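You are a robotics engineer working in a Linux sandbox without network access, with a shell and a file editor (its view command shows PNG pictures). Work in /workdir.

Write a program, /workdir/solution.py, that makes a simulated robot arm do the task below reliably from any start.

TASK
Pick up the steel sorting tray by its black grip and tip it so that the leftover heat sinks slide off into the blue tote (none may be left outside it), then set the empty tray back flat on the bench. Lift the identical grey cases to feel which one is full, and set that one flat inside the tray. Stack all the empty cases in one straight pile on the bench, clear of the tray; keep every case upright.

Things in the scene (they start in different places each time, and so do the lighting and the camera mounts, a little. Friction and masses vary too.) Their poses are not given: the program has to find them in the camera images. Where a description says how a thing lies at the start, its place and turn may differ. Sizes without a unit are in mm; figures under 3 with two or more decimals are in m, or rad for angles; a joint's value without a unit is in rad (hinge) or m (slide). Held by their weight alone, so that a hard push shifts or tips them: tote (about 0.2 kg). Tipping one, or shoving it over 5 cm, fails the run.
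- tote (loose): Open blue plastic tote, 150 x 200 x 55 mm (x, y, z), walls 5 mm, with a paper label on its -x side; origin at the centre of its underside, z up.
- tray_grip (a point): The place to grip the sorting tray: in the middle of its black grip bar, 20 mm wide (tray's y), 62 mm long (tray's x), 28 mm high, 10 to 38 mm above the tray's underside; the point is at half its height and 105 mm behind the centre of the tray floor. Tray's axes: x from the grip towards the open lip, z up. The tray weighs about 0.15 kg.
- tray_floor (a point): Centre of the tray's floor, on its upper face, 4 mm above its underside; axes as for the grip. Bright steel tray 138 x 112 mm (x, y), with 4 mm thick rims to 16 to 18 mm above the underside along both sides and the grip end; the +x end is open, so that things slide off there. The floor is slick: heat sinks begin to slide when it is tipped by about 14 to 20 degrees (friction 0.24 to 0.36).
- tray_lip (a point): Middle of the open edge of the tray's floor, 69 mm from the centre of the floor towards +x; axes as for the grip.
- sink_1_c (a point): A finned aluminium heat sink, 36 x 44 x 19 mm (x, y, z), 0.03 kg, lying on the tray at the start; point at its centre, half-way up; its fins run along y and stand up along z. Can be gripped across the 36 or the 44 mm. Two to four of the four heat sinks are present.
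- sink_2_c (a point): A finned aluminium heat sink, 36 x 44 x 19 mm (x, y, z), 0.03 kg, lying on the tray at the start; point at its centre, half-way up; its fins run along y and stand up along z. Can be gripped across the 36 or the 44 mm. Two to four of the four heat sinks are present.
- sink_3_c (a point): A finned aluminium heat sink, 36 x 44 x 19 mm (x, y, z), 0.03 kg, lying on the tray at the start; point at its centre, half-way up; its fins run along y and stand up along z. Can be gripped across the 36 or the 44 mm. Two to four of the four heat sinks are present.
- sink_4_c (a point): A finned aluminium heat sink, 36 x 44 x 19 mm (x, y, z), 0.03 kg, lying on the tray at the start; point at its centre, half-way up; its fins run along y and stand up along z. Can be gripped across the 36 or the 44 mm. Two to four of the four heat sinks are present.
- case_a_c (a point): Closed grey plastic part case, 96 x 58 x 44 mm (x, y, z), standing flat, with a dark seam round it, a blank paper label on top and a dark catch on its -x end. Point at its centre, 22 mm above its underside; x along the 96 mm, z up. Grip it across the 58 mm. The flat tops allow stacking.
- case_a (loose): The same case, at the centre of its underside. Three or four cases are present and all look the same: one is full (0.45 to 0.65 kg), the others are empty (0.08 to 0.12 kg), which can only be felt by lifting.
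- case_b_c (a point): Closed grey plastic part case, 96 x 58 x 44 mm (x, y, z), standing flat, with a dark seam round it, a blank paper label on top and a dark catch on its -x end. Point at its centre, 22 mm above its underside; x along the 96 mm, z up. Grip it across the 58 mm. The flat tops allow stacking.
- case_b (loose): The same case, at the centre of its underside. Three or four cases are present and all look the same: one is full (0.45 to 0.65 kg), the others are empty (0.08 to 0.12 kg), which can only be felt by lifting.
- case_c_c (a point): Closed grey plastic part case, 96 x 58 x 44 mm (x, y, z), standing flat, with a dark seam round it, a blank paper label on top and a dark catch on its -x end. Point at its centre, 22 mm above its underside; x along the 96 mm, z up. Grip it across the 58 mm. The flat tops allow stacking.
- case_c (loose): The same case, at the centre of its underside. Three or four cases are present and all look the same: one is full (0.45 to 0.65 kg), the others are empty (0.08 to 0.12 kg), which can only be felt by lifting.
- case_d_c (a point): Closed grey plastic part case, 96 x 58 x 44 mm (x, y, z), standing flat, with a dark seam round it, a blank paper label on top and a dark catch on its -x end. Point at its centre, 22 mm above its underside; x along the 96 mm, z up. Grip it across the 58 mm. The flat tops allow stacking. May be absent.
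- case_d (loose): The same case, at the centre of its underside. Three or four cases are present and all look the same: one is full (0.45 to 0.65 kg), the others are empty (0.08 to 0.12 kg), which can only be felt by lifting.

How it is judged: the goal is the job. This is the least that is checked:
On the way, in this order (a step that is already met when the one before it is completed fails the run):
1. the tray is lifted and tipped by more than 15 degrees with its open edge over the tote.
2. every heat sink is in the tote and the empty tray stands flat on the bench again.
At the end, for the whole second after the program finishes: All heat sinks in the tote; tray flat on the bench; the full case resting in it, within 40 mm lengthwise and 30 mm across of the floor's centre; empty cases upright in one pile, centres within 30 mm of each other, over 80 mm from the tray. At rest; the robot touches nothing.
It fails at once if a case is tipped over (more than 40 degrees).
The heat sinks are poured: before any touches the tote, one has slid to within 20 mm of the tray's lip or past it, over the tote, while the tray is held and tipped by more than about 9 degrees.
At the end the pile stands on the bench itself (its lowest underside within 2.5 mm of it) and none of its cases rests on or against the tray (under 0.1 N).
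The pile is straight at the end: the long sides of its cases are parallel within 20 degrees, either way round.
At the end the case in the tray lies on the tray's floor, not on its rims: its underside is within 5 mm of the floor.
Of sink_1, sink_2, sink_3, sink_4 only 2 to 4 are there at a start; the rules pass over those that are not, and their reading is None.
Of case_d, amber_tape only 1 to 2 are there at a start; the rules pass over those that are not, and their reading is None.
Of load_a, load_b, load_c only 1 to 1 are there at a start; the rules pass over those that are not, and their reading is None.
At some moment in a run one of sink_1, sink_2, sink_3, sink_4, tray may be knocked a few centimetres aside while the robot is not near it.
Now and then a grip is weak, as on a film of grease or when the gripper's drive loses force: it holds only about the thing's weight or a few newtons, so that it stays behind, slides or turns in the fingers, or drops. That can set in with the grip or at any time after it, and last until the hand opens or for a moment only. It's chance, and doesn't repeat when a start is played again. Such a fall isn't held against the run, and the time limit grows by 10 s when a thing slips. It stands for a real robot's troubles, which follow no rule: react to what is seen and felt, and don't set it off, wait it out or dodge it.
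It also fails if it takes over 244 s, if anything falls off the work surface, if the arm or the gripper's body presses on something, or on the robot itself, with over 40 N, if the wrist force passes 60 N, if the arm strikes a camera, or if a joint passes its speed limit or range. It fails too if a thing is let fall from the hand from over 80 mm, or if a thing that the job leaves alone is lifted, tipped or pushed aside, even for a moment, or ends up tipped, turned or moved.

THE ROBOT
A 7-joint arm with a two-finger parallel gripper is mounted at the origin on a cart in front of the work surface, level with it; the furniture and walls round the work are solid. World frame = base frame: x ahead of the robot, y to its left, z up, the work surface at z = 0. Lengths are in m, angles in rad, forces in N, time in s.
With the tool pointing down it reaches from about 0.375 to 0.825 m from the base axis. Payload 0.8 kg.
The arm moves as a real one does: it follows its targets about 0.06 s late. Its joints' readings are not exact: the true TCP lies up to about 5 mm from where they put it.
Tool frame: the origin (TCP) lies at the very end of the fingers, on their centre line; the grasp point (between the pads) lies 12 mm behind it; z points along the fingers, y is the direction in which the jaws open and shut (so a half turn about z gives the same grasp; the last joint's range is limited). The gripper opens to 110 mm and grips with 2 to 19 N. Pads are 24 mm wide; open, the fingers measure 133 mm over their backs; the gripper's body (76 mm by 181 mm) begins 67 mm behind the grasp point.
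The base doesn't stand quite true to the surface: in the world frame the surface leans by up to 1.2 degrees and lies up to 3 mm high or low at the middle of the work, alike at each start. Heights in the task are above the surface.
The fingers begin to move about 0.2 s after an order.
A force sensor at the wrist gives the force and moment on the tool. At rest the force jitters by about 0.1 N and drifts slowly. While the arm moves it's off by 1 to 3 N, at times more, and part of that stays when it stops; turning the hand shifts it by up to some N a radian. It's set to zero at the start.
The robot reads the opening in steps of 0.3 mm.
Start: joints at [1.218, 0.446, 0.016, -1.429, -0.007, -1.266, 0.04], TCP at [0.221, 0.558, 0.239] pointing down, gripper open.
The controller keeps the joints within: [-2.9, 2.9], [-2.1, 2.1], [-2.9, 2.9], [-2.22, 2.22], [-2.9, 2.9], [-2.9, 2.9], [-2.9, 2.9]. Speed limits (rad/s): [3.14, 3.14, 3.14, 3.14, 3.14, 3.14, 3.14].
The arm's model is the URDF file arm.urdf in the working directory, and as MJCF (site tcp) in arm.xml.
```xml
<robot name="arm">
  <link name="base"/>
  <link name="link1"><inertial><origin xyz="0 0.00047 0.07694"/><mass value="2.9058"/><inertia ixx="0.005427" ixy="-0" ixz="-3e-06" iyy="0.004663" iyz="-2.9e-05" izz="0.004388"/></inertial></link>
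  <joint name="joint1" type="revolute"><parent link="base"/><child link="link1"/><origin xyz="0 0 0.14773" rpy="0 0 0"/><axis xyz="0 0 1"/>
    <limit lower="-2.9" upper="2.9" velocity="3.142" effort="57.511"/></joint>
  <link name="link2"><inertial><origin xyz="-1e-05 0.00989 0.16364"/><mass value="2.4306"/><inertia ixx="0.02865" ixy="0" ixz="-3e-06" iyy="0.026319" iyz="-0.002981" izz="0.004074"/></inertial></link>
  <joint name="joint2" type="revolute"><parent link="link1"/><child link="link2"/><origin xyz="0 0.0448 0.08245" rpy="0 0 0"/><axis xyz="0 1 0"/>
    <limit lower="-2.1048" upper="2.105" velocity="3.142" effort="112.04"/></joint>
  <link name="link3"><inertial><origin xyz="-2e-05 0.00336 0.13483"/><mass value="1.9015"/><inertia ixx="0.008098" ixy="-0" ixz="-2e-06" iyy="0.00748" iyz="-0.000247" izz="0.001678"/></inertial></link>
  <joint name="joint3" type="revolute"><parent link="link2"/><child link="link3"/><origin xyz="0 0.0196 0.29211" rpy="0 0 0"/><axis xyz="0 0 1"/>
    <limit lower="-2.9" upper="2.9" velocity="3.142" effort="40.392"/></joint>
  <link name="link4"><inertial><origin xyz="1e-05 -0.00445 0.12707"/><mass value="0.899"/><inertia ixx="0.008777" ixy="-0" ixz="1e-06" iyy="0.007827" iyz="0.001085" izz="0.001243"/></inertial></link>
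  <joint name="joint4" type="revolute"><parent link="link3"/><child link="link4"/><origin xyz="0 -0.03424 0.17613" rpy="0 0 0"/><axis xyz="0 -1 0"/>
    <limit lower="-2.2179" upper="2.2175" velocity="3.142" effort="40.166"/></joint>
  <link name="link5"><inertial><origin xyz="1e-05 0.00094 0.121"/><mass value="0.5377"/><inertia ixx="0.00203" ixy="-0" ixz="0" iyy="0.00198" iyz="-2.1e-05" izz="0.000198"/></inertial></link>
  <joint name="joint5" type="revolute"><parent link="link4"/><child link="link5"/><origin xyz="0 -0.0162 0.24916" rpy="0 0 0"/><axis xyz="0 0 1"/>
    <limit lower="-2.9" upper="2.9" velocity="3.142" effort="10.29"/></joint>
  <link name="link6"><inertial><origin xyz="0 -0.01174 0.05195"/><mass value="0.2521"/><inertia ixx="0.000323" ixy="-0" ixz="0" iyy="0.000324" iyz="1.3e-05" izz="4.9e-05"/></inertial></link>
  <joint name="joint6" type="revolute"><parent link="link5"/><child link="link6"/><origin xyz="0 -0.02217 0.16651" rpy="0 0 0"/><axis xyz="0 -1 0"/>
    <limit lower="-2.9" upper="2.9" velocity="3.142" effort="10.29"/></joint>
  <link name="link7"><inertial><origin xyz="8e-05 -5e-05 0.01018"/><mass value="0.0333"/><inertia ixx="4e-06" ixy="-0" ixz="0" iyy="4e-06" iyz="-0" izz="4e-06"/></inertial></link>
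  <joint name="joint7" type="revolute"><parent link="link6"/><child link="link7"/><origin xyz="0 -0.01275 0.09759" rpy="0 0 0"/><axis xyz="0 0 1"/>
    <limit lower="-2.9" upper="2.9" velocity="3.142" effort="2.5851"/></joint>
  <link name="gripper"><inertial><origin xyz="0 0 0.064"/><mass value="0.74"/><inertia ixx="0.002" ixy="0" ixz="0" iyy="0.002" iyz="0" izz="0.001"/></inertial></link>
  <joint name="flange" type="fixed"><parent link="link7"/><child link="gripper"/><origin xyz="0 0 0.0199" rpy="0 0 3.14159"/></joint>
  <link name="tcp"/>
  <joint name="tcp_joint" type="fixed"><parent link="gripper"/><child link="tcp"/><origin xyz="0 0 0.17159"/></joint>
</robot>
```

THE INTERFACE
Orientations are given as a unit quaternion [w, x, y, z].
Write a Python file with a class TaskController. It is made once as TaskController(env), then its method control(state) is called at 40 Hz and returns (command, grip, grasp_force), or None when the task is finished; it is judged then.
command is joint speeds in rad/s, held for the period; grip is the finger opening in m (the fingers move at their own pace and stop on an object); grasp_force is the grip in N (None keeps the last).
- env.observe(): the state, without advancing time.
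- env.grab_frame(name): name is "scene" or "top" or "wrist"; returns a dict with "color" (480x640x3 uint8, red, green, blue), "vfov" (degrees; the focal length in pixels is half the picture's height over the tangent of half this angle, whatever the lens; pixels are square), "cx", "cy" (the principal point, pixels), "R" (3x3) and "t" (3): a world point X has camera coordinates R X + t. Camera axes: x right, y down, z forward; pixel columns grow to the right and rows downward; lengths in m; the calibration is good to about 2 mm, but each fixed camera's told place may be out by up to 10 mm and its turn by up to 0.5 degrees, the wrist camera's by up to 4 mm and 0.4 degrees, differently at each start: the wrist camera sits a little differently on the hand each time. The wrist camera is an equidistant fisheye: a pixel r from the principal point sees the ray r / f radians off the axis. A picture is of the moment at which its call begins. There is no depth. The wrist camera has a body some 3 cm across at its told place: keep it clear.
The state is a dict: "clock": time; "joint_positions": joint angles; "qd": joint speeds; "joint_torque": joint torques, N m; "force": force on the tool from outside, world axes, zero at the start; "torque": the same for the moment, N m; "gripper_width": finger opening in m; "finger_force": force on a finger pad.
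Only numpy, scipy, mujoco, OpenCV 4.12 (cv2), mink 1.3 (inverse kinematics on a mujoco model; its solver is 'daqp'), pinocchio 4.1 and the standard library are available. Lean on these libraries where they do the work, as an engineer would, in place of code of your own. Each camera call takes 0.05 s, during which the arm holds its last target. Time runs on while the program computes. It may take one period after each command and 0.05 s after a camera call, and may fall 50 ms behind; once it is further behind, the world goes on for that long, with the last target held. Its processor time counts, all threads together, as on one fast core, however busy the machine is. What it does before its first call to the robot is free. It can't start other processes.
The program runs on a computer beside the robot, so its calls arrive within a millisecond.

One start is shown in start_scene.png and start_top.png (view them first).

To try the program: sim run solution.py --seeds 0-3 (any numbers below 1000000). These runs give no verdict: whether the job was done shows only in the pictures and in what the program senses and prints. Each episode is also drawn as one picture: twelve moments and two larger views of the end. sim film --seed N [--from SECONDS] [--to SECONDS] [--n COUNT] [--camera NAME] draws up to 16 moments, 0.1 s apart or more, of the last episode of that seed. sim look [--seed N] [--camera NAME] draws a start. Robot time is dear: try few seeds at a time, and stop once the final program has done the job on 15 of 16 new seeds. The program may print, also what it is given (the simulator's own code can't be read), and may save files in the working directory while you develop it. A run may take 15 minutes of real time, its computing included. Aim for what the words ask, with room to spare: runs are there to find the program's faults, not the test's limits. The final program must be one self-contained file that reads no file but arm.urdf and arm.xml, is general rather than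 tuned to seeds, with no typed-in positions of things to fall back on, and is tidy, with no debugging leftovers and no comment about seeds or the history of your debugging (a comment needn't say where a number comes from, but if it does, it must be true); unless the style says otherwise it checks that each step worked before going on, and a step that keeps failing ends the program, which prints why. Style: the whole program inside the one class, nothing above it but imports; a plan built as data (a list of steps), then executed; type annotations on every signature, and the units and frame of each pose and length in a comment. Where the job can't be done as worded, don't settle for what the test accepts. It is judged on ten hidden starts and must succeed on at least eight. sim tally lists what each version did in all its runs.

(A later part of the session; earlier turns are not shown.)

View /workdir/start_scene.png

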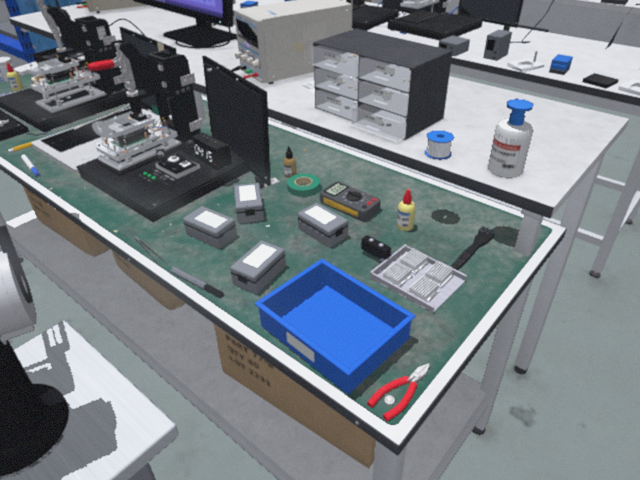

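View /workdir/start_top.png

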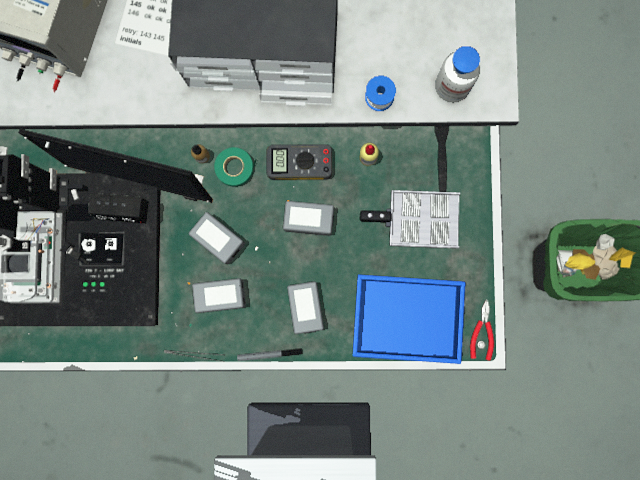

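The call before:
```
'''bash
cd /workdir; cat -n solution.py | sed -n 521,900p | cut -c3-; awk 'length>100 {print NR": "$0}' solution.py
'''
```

```text
 521	        return best
 522	
 523	    # ------------------------------------------------------------------ picking and placing
 524	
 525	    def _grasp(self, thing: Thing) -> SimpleNamespace:
 526	        """The best way to grip a thing: hand pose (world, m), opening and width (m), and cost."""
 527	        # Grasp point (x, z) in the thing frame and shifts along the pads (m); leans (rad);
 528	        # sides as (turn in rad, width in m, cost).
 529	        (x, z), shifts, leans, sides = {
 530	            "tray": (self.TRAY_GRASP, (0.0,), (0.0, -0.25, 0.3), [(0.0, 0.020, 0.0)]),
 531	            "case": ((0.0, 0.026), (0.0, 0.012, -0.012, 0.024, -0.024), (0.0, 0.25, -0.25, 0.4, -0.4, 0.6),
 532	                     [(0.0, 0.058, 0.0), (np.pi, 0.058, 0.0),
 533	                      (np.pi / 2, 0.096, 6.0), (-np.pi / 2, 0.096, 6.0)]),
 534	            "sink": ((0.0, 0.019), (0.0, 0.008, -0.008), (0.0, 0.3, -0.3),
 535	                     [(0.0, 0.036, 0.0), (np.pi, 0.036, 0.0),
 536	                      (np.pi / 2, 0.044, 0.1), (-np.pi / 2, 0.044, 0.1)]),
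 537	        }[thing.kind]
 538	        pose = self._levelled(thing.pose) if self._tilt(thing.pose) < 0.09 else thing.pose
 539	        grasps = []
 540	        for (turn, width, cost), shift, lean, play in product(sides, shifts, leans, (0.028, 0.016)):
 541	            hand = (pose @ self._pose(x, 0.0, z, turn) @ self._pose(shift, pitch=lean)
 542	                    @ self._pose(z=-self.PAD_DEPTH))
 543	            opening = min(width + play, self.MAX_OPENING)
 544	            cost += (50 * abs(shift) + (15.0 if thing is self.tray else 2.5) * self._tilt(hand)
 545	                     - 40 * play + 0.2 * abs(self._twist(hand)))
 546	            grasps.append(SimpleNamespace(hand=hand, opening=opening, width=width, cost=cost))
 547	
 548	        def trouble(grasp: SimpleNamespace) -> float:
 549	            crowding = max(self._hand_crowding(self._raised(grasp.hand, rise), grasp.opening, thing)
 550	                           for rise in (0.0, self.APPROACH))
 551	            return crowding + (0.0 if crowding < 60.0 and self._reachable(grasp.hand) else 1000.0)
 552	
 553	        best = self._cheapest(grasps, lambda grasp: grasp.cost, trouble)
 554	        best.cost += trouble(best)
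 555	        return best
 556	
 557	    def _pick(self, thing: Thing) -> Generator:
 558	        """Grips a thing, lifts it a little, weighs it and checks that it came along."""
 559	        grasp = self._grasp(thing)
 560	        self._require(grasp.cost < 900.0, f"the hand cannot get at the {thing.kind}")
 561	        self.opening = grasp.opening
 562	        yield from self._travel(self._raised(grasp.hand, self.APPROACH))
 563	        hand = grasp.hand
 564	        if (yield from self._move(hand, self.NEAR, until=self._pressing)):
 565	            hand = self._raised(self._hand(), 0.002)
 566	            yield from self._move(hand, self.NEAR)
 567	            self._require(hand[2, 3] < grasp.hand[2, 3] + 0.009, "a finger landed on something")
 568	        unloaded = yield from self._feel()
 569	        yield from self._jaws(0.0)
 570	        self.held, self.held_width, self.load = thing, self.state["gripper_width"], 0.0
 571	        self.in_hand = self.as_gripped = np.linalg.inv(hand) @ thing.pose
 572	        if abs(self.held_width - grasp.width) > (0.027 if thing.kind == "sink" else 0.006):
 573	            yield from self._release()
 574	            raise self.StepFailed(f"the fingers did not close on the {thing.kind} as planned")
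 575	        yield from self._move(self._raised(hand, 0.018), self.NEAR)
 576	        self.load = unloaded - (yield from self._feel())
 577	        if thing.kind != "sink":
 578	            self._check_hold()
 579	
 580	    def _check_hold(self) -> None:
 581	        """Fails the step if the grip is weak or its load has slipped since it was last measured."""
 582	        self._require(self._measure_hold() < 0.011, f"the {self.held.kind} slipped in the fingers")
 583	        self._require(not self._grip_weak(), f"the grip on the {self.held.kind} has lost its force")
 584	
 585	    def _measure_hold(self) -> float:
 586	        """Updates the held thing's pose in the hand; returns how far any corner has sunk, m."""
 587	        hand, kind = self._hand(), self.held.kind
 588	        expected = hand @ self.in_hand
 589	        pivot = (np.linalg.inv(self.in_hand) @ [0.0, 0.0, self.PAD_DEPTH, 1.0])[:3]  # thing frame, m
 590	        view = self._view("wrist")
 591	        # The crosswise edges of the label or of the rivets shift with any slide or swing.
 592	        points, normals, _ = self.edges[kind]
 593	        chosen = (points[:, 2] == points[:, 2].max()) & (np.abs(normals[:, 0]) > 0.6)
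 594	        sides = points[chosen] + np.array([-0.002, 0.002])[:, None, None] * normals[chosen]
 595	        fits = []
 596	        for doubt in (self.DOUBT_HELD, *np.outer((0.4, 0.7, 1.0), self.DOUBT_SLIPPED)):
 597	            pose, support = self._fit(kind, expected, [view], doubt, pivot)
 598	            marks = self._project(view, self._apply(pose, sides))
 599	            seen = self._marks_seen(view, marks)
 600	            fits.append(((support + seen.mean()) / 2, pose, marks[:, seen]))
 601	            if fits[-1][0] > 0.7:
 602	                break
 603	        quality, pose, self.marks = max(fits, key=lambda fit: fit[0])
 604	        self._require(quality > 0.45, f"the {kind} is not seen in the hand")
 605	        self.in_hand = np.linalg.inv(hand) @ pose
 606	        corners = self._surface(self.BOXES[kind], 1.0)
 607	        return float((self._apply(expected, corners) - self._apply(pose, corners))[:, 2].max())
 608	
 609	    @staticmethod
 610	    def _marks_seen(view: SimpleNamespace, marks: np.ndarray) -> np.ndarray:
 611	        """Which (bright, dark) pairs of pixels have an edge between them in a view."""
 612	        bright, dark = ndimage.map_coordinates(view.shade.T, np.moveaxis(marks, -1, 0), order=1)
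 613	        return bright - dark > 0.15
 614	
 615	    def _pressing(self) -> bool:
 616	        return self.state["force"][2] > 6.5  # N, world z
 617	
 618	    def _grip_weak(self) -> bool:
 619	        return self.state["finger_force"] < 0.6 * self.GRIP_FORCE
 620	
 621	    def _grip_lost(self) -> bool:
 622	        return self.held is not None and self.state["gripper_width"] < 0.5 * self.held_width
 623	
 624	    def _hand_for(self, place: np.ndarray) -> np.ndarray:
 625	        """Hand pose that puts the held thing at `place`, both in world, m."""
 626	        return place @ np.linalg.inv(self.in_hand)
 627	
 628	    def _best_way_round(self, place: np.ndarray) -> np.ndarray:
 629	        """`place` (world, m) or its half turn, whichever suits the hand better."""
 630	        def cost(pose: np.ndarray) -> float:
 631	            hand = self._hand_for(pose)
 632	            return (self._hand_crowding(hand) + 100 * (not self._reachable(hand))
 633	                    + 0.5 * abs(self._twist(hand) - self._twist(self._hand())))
 634	        return min((place, place @ self._pose(yaw=np.pi)), key=cost)
 635	
 636	    def _carry(self, pose: np.ndarray) -> Generator:
 637	        """Brings the held thing to rest at `pose` (world, m)."""
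 638	        yield from self._travel(self._hand_for(pose))
 639	        yield from self._wait(0.25)
 640	
 641	    def _deliver(self, place: np.ndarray) -> Generator:
 642	        """Carries the held case to `place` (world, m), either way round, and sets it down."""
 643	        place = self._best_way_round(place)
 644	        yield from self._carry(self._raised(place, 0.02))
 645	        yield from self._set_down(place)
 646	
 647	    def _set_down(self, place: np.ndarray) -> Generator:
 648	        """Lowers the held thing on to `place` (world, m) and lets go once that bears it."""
 649	        self._measure_hold()
 650	        yield from self._move(self._hand_for(self._raised(place, 0.007)), self.NEAR)
 651	        if not (yield from self._touch_down(0.016)):
 652	            # In a weak grip the fingers slide on without much force once the thing has landed.
 653	            self._require(self._measure_hold() < -0.003,
 654	                          f"nothing bears the {self.held.kind} where it should stand")
 655	        yield from self._wait(0.3)
 656	        yield from self._release()
 657	
 658	    def _put_aside(self) -> Generator:
 659	        """Lowers the held case or sink where it has a proper place, or else on free bench."""
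 660	        thing, pose = self.held, self._hand() @ self.in_hand
 661	        self.marks = self.marks[:, :0]
 662	        if thing.full:
 663	            places = [thing.pose, self._tray_floor()]
 664	        else:
 665	            places = [thing.pose, *(self._raised(top.pose, self.CASE_HEIGHT) for top in self.pile[-1:])]
 666	        site = next((place for place, turn in product(places, (0.0, np.pi))
 667	                     if self._displacement(pose @ self._pose(yaw=turn), place) < 0.016), None)
 668	        if site is None:
 669	            site = self._cheapest(
 670	                self._places_near(pose, 0.12, (0.0,)), lambda place: 40 * self._apart(place, pose),
 671	                lambda place: (self._crowding(thing, place, 0.010)
 672	                               + self._hand_crowding(self._hand_for(place))))
 673	            if self._apart(site, pose) > 0.005:
 674	                yield from self._carry(self._raised(site, 0.02))
 675	        drop = (self._hand() @ self.in_hand - site)[2, 3]  # m
 676	        if drop > 0.002:
 677	            yield from self._touch_down(drop + 0.006, 2 * self.TOUCH)
 678	        yield from self._release()
 679	
 680	    def _touch_down(self, depth: float, speed: float = TOUCH) -> Generator:
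 681	        """Lowers the hand by up to `depth` (m); returns whether its load came to rest."""
 682	        hanging = yield from self._feel()
 683	        borne = hanging + max(self.load, 0.0) + 2.5  # N, world z
 684	        return (yield from self._move(self._raised(self._hand(self.joints), -depth), speed,
 685	                                      until=lambda: self.state["force"][2] > borne))
 686	
 687	    def _release(self) -> Generator:
 688	        """Opens the fingers a little and draws them up clear of the thing."""
 689	        thing, self.held = self.held, None
 690	        thing.pose, self.marks = self._hand() @ self.in_hand, self.marks[:, :0]
 691	        yield from self._jaws(min(self.held_width + 0.014, self.MAX_OPENING))
 692	        yield from self._move(self._raised(self._hand(self.joints), self.APPROACH), self.FAST)
 693	
 694	    # ------------------------------------------------------------------ clearance
 695	
 696	    def _map_clutter(self, views: list[SimpleNamespace], things: list[Thing]) -> None:
 697	        """Counts a cell as solid unless some view sees the bench or a loose thing through it."""
 698	        axes = [np.arange(low, high, self.CELL) for low, high in zip(self.MAP_LOW, self.MAP_HIGH)]
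 699	        cells = np.stack(np.meshgrid(*axes, indexing="ij"), axis=-1)  # world, m
 700	        solid = np.ones(cells.shape[:3], bool)
 701	        for view in views:
 702	            clear = self._bench_mask(view) | self._silhouettes(view, things, 0.006)
 703	            # Drop specks, then grow the rest by about the error of the calibration.
 704	            clear = cv2.erode(cv2.dilate(np.uint8(clear), None), None, iterations=3 + view.fisheye)
 705	            solid[solid] = self._sample(view, clear, cells[solid]) == 0
 706	        # Few views cover the upper cells, so a cell counts only if it is borne from below.
 707	        upper = round(0.12 / self.CELL)
 708	        solid[..., upper] &= solid[..., upper - 1]
 709	        solid[..., upper:] = solid[..., upper, None]
 710	        pieces, _ = ndimage.label(solid)
 711	        solid &= np.isin(pieces, pieces[..., :2])
 712	        self.clutter_distance = ndimage.distance_transform_edt(~solid, self.CELL) - self.CELL
 713	
 714	    def _distance_to(self, thing: Thing, points: np.ndarray) -> np.ndarray:
 715	        """Signed distance (m) from world points to a thing."""
 716	        local = self._apply(np.linalg.inv(thing.pose), points)
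 717	        distances = []
 718	        for box in self.BOXES[thing.kind]:
 719	            beyond = np.maximum(box[0::2] - local, local - box[1::2])
 720	            distances.append(np.linalg.norm(np.maximum(beyond, 0.0), axis=-1)
 721	                             + np.minimum(beyond.max(axis=-1), 0.0))
 722	        return np.min(distances, axis=0)
 723	
 724	    def _shortfall(self, points: np.ndarray, room: float, ignore: Thing | None) -> float:
 725	        """Cost of world points (m) having less than `room` (m) round them; 24 means touching."""
 726	        distance = np.full(len(points), room)
 727	        if self.clutter_distance.size:
 728	            cells = ((points - self.MAP_LOW) / self.CELL).T
 729	            cells[2] = np.maximum(cells[2], 0.0)
 730	            distance = ndimage.map_coordinates(self.clutter_distance, cells, order=1, cval=room)
 731	        for thing in (self.tray, self.tote, *self.cases, *self.strays):
 732	            near = points[:, 2] < thing.pose[2, 3] + 0.07 + room
 733	            if thing is not ignore and thing is not self.held and near.any():
 734	                distance[near] = np.minimum(distance[near], self._distance_to(thing, points[near]))
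 735	        lack = np.maximum(1.0 - distance / room, 0.0) ** 2
 736	        return float(24 * (lack.max() + 10 * lack.mean()))
 737	
 738	    def _crowding(self, thing: Thing, pose: np.ndarray, room: float) -> float:
 739	        """Shortfall of `room` (m) round a thing if it stood at `pose` (world, m)."""
 740	        return self._shortfall(self._apply(pose, self._surface(self.BOXES[thing.kind])), room, thing)
 741	
 742	    def _hand_crowding(self, hand: np.ndarray, opening: float | None = None,
 743	                       ignore: Thing | None = None) -> float:
 744	        """Shortfall of room round the hand at a pose (world, m) with an opening (m)."""
 745	        boxes = self._hand_boxes(opening or self.state["gripper_width"])
 746	        points = self._apply(hand, self._surface(boxes))
 747	        lowest = self._apply(np.linalg.inv(self.bench), points)[:, 2].min()  # m above the bench
 748	        return self._shortfall(points, self.ROOM, ignore) + 3000 * max(0.0, 0.004 - lowest)
 749	
 750	    @staticmethod
 751	    def _hand_boxes(opening: float) -> list[tuple[float, ...]]:
 752	        """Fingers, body, camera and wrist as boxes in the hand frame, m."""
 753	        pad = round(opening / 2, 3)
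 754	        return [(-0.012, 0.012, pad, pad + 0.012, 0.0, 0.079),
 755	                (-0.012, 0.012, -pad - 0.012, -pad, 0.0, 0.079),
 756	                (-0.038, 0.038, -0.091, 0.091, 0.079, 0.165),
 757	                (0.060, 0.100, -0.039, 0.001, 0.131, 0.171),
 758	                (-0.035, 0.035, -0.035, 0.035, 0.165, 0.260)]
 759	
 760	    @staticmethod
 761	    def _surface(boxes: Sequence[tuple[float, ...]], spacing: float = 0.012) -> np.ndarray:
 762	        """Points at most `spacing` (m) apart on the faces of boxes, in the boxes' frame."""
 763	        return np.vstack([TaskController._box_surface(box, spacing) for box in boxes])
 764	
 765	    @staticmethod
 766	    @cache
 767	    def _box_surface(box: tuple[float, ...], spacing: float) -> np.ndarray:
 768	        axes = [np.linspace(low, high, int(np.ceil((high - low) / spacing)) + 1)
 769	                for low, high in zip(box[0::2], box[1::2])]
 770	        points = np.array(list(product(*axes)))
 771	        return points[((points == box[0::2]) | (points == box[1::2])).any(axis=1)]
 772	
 773	    # ------------------------------------------------------------------ motion
 774	
 775	    def _travel(self, goal: np.ndarray) -> Generator:
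 776	        """Takes the hand to `goal` (world, m): up, across by a low and clear way, and down."""
 777	        start, end = self._span(goal)
 778	        body = self._surface(self._hand_boxes(max(self.opening, self.state["gripper_width"])), 0.02)
 779	        if self.held is not None:
 780	            load = self._apply(self.in_hand, self._surface(self.BOXES[self.held.kind]))
 781	            body = np.vstack([body, load])
 782	
 783	        def route(rise: float, share: float, dx: float, dy: float) -> np.ndarray:
 784	            """Corners of a way whose turn is split at a point `share` along it, moved by dx, dy."""
 785	            corners = np.array([start, start, start + share * (end - start), end, end])
 786	            corners[1:4, 2] = max(start[2], end[2]) + rise
 787	            corners[2, :2] += dx, dy
 788	            too_near = self.REACH[0] / np.hypot(*corners[2, :2])
 789	            corners[2, :2] *= max(too_near, 1.0)
 790	            return corners if dx or dy or too_near > 1.0 else np.delete(corners, 2, axis=0)
 791	
 792	        def trouble(path: np.ndarray) -> float:
 793	            swept = self._apply(self._poses(path.reshape(-1, 6)), body)
 794	            return self._shortfall(swept.reshape(-1, 3), self.ROOM, None)
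 795	
 796	        def sweep(corners: np.ndarray) -> np.ndarray:
 797	            return np.vstack([np.linspace(a, b, 2 + int(self._length(a, b) / 0.025))
 798	                              for a, b in zip(corners, corners[1:])])
 799	
 800	        # Extra heights and sideways detours, world, m.
 801	        detours = ((-0.06, 0.0), (0.06, 0.0), (0.0, -0.06), (0.0, 0.06), (-0.07, -0.09))
 802	        vias = [(0.5, 0.0, 0.0)] + [(share, *detour) for share in (0.5, 1.0, 0.0) for detour in detours]
 803	        options = [(rise, *via) for rise in (0.0, 0.02, 0.04, 0.06, 0.10, 0.16) for via in vias]
 804	        unavoidable = trouble(np.array([start, end]))
 805	        best = self._cheapest(options, lambda option: 40 * option[0] + 20 * np.hypot(*option[2:]),
 806	                              lambda option: max(0.0, trouble(sweep(route(*option))) - unavoidable))
 807	        for coords in route(*best)[1:]:
 808	            tight = trouble(sweep(self._span(self._pose(*coords)))) > 12.0
 809	            speed = self.NEAR if tight else self.CARRY if self.held else self.FAST
 810	            yield from self._move(self._pose(*coords), speed)
 811	
 812	    @staticmethod
 813	    def _length(start: np.ndarray, end: np.ndarray) -> float:
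 814	        """Length (m) of a move between coords; a turn counts as its arc at a radius of 0.15 m."""
 815	        return float(max(np.linalg.norm((end - start)[:3]), 0.15 * np.linalg.norm((end - start)[3:])))
 816	
 817	    def _park(self) -> Generator:
 818	        """Swings the arm out of the top camera's view of the mapped region."""
 819	        yield from self._travel(self._pose(0.25, -0.40, 0.22, -1.0))  # hand in world, m and rad
 820	        yield from self._wait(0.15)
 821	
 822	    def _move(self, goal: np.ndarray, speed: float,
 823	              until: Callable[[], bool] | None = None) -> Generator:
 824	        """Moves the hand straight to `goal` (world, m); returns whether `until` stopped it."""
 825	        start, end = self._span(goal)
 826	        length = self._length(start, end)
 827	        acceleration = 0.6 if self.held else 1.0  # m/s^2
 828	        force = np.array(self.state["force"])
 829	        done, glanced, pace = 0.0, 0.0, 0.0  # m along the move, m along the move, m/s
 830	        while length - done > 1e-4:
 831	            pace = min(speed, pace + acceleration * self.PERIOD,
 832	                       np.sqrt(1.6 * acceleration * (length - done)))
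 833	            advance = min(pace * self.PERIOD, length - done)
 834	            target = self._pose(*(start + (end - start) * (done + advance) / length))
 835	            change = self._solve(target, self.joints, 2) - self.joints
 836	            excess = max(1.0, np.abs(change).max() / (self.JOINT_SPEED * self.PERIOD))
 837	            done += advance / min(excess, 5.0)
 838	            yield self._command(change / excess)
 839	
 840	            felt = self.state["force"]
 841	            bumped = min(np.linalg.norm(felt - force), np.linalg.norm(felt) + 5) > self.BUMP_FORCE
 842	            arrived = until is not None and until()
 843	            if arrived or bumped:
 844	                yield from self._halt()
 845	                self._require(arrived, "the hand met something unexpected")
 846	                return True
 847	            if self._grip_lost():
 848	                self.held.pose = self._hand() @ self.in_hand
 849	                raise self.StepFailed(f"the {self.held.kind} slipped out of the fingers")
 850	            if self.marks.size and (self._grip_weak() or done > glanced + self.GLANCE):
 851	                glanced = done
 852	                if self._grip_weak() or self._marks_seen(self._view("wrist"), self.marks).mean() < 0.6:
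 853	                    yield from self._wait(0.2)
 854	                    self._check_hold()
 855	                    pace = 0.0
 856	        yield self._command(np.zeros(7))
 857	        return False
 858	
 859	    def _halt(self) -> Generator:
 860	        """Takes the target back to where the arm is, so that it stops pressing."""
 861	        lead = self.joints - self.state["joint_positions"]
 862	        for _ in range(3):
 863	            yield self._command(-0.25 * lead)
 864	
 865	    def _command(self, change: np.ndarray) -> tuple[np.ndarray, float, float]:
 866	        """The command that moves the joint targets by `change` (rad) in one period."""
 867	        self.joints = self.joints + change
 868	        return change / self.PERIOD, self.opening, self.GRIP_FORCE
 869	
 870	    def _wait(self, seconds: float) -> Generator:
 871	        for _ in range(round(seconds / self.PERIOD)):
 872	            yield self._command(np.zeros(7))
 873	
 874	    def _feel(self) -> Generator:
 875	        """Lets the arm settle and returns the mean force along world z, N."""
 876	        readings = []
 877	        for command in self._wait(0.45):
 878	            yield command
 879	            readings.append(self.state["force"][2])
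 880	        return float(np.mean(readings[-8:]))
 881	
 882	    def _jaws(self, opening: float) -> Generator:
 883	        """Orders an opening (m) and waits until the fingers have stopped."""
 884	        self.opening = opening
 885	        yield from self._wait(0.3)
 886	        for _ in range(15):
 887	            width = self.state["gripper_width"]
 888	            yield from self._wait(0.15)
 889	            if abs(self.state["gripper_width"] - width) < 0.0005:
 890	                break
 891	
 892	    def _solve(self, hand: np.ndarray, joints: np.ndarray, iterations: int) -> np.ndarray:
 893	        """Joint angles (rad), starting from `joints`, for a hand pose (world, m)."""
 894	        self.arm.update(joints)
 895	        self.reach_task.set_target(mink.SE3.from_matrix(hand @ np.diag([1.0, -1.0, -1.0, 1.0])))
 896	        for _ in range(iterations):
 897	            change = mink.solve_ik(self.arm, [self.reach_task, self.posture_task], 1.0, "daqp",
 898	                                   damping=2e-4, limits=self.limits)
 899	            self.arm.integrate_inplace(change, 1.0)
 900	        return self.arm.q.copy()
368:             self._crowding(self.tray, pose, 0.018) + self._hand_crowding(self._hand_for(pose), 0.034)))
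432:         self.strays = near + [far for far in self.strays if self._apart(far.pose, sink.pose) >= 0.07]
477:         self.tray.pose, _ = self._refine("tray", self.tray.pose, [self._view("wrist")], self.DOUBT_ROCKED)
485:                 and abs(case.pose[:3, 0] @ below.pose[:3, 1]) < 0.12 and self._tilt(case.pose) < 0.1)
531:             "case": ((0.0, 0.026), (0.0, 0.012, -0.012, 0.024, -0.024), (0.0, 0.25, -0.25, 0.4, -0.4, 0.6),
589:         pivot = (np.linalg.inv(self.in_hand) @ [0.0, 0.0, self.PAD_DEPTH, 1.0])[:3]  # thing frame, m
665:             places = [thing.pose, *(self._raised(top.pose, self.CASE_HEIGHT) for top in self.pile[-1:])]
740:         return self._shortfall(self._apply(pose, self._surface(self.BOXES[thing.kind])), room, thing)
802:         vias = [(0.5, 0.0, 0.0)] + [(share, *detour) for share in (0.5, 1.0, 0.0) for detour in detours]
815:         return float(max(np.linalg.norm((end - start)[:3]), 0.15 * np.linalg.norm((end - start)[3:])))
852:                 if self._grip_weak() or self._marks_seen(self._view("wrist"), self.marks).mean() < 0.6:
923:         """Coords of the hand now and at `goal` (world, m), with yaws that the last joint can join."""
944:             seen = [pose for pose in self._spot_cases(top, 0.6) if self._apart(pose, case.pose) < 0.13]
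1073:             np.clip(np.hypot(x, y) - back, self.REACH[0] + 0.01, self.REACH[1]), aside, up + max(z, 0.0))
1075:         return min(stations, key=lambda station: round(self._hand_crowding(station, self.MAX_OPENING)))
1099:         searches += [(self._raised(guess, 0.025) @ self._pose(pitch=pitch), self.DOUBT_FALLEN * scale)
1114:             yield from self._move(self._pose(x - 0.02, y, 0.18, np.arctan2(y, x) + twist), self.FAST)
1119:         design = np.vstack([np.hstack([np.eye(2), (view.R.T @ views[1].R)[:2, :2]]) for view in views])
1183:             bright, dark = np.split(np.array([self._sample(v, v.shade, where) for v in views]), 2, -1)
1184:             inner, outer = np.split(np.array([self._sample(v, v.tint, where) for v in views]), 2, -1)
1190:         search = differential_evolution(misfit, list(zip(-doubt, doubt)), x0=np.zeros(6), popsize=14,
1195:         if kind == "case" and pivot is None:  # Its label also fits a case that points the other way.
1196:             other = self._refine(kind, best[0] @ self._pose(sum(self.LABEL[:2]), yaw=np.pi), views, doubt)
1220:                 found.append((view, valid, pixels[np.arange(valid.sum()), fall[valid].argmax(axis=1)],
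1225:                 return np.concatenate([((self._project(view, where[valid]) - edge) * square).sum(axis=1)
1228:             result = least_squares(residuals, np.zeros(6), loss="cauchy", f_scale=0.7, x_scale=doubt,
```

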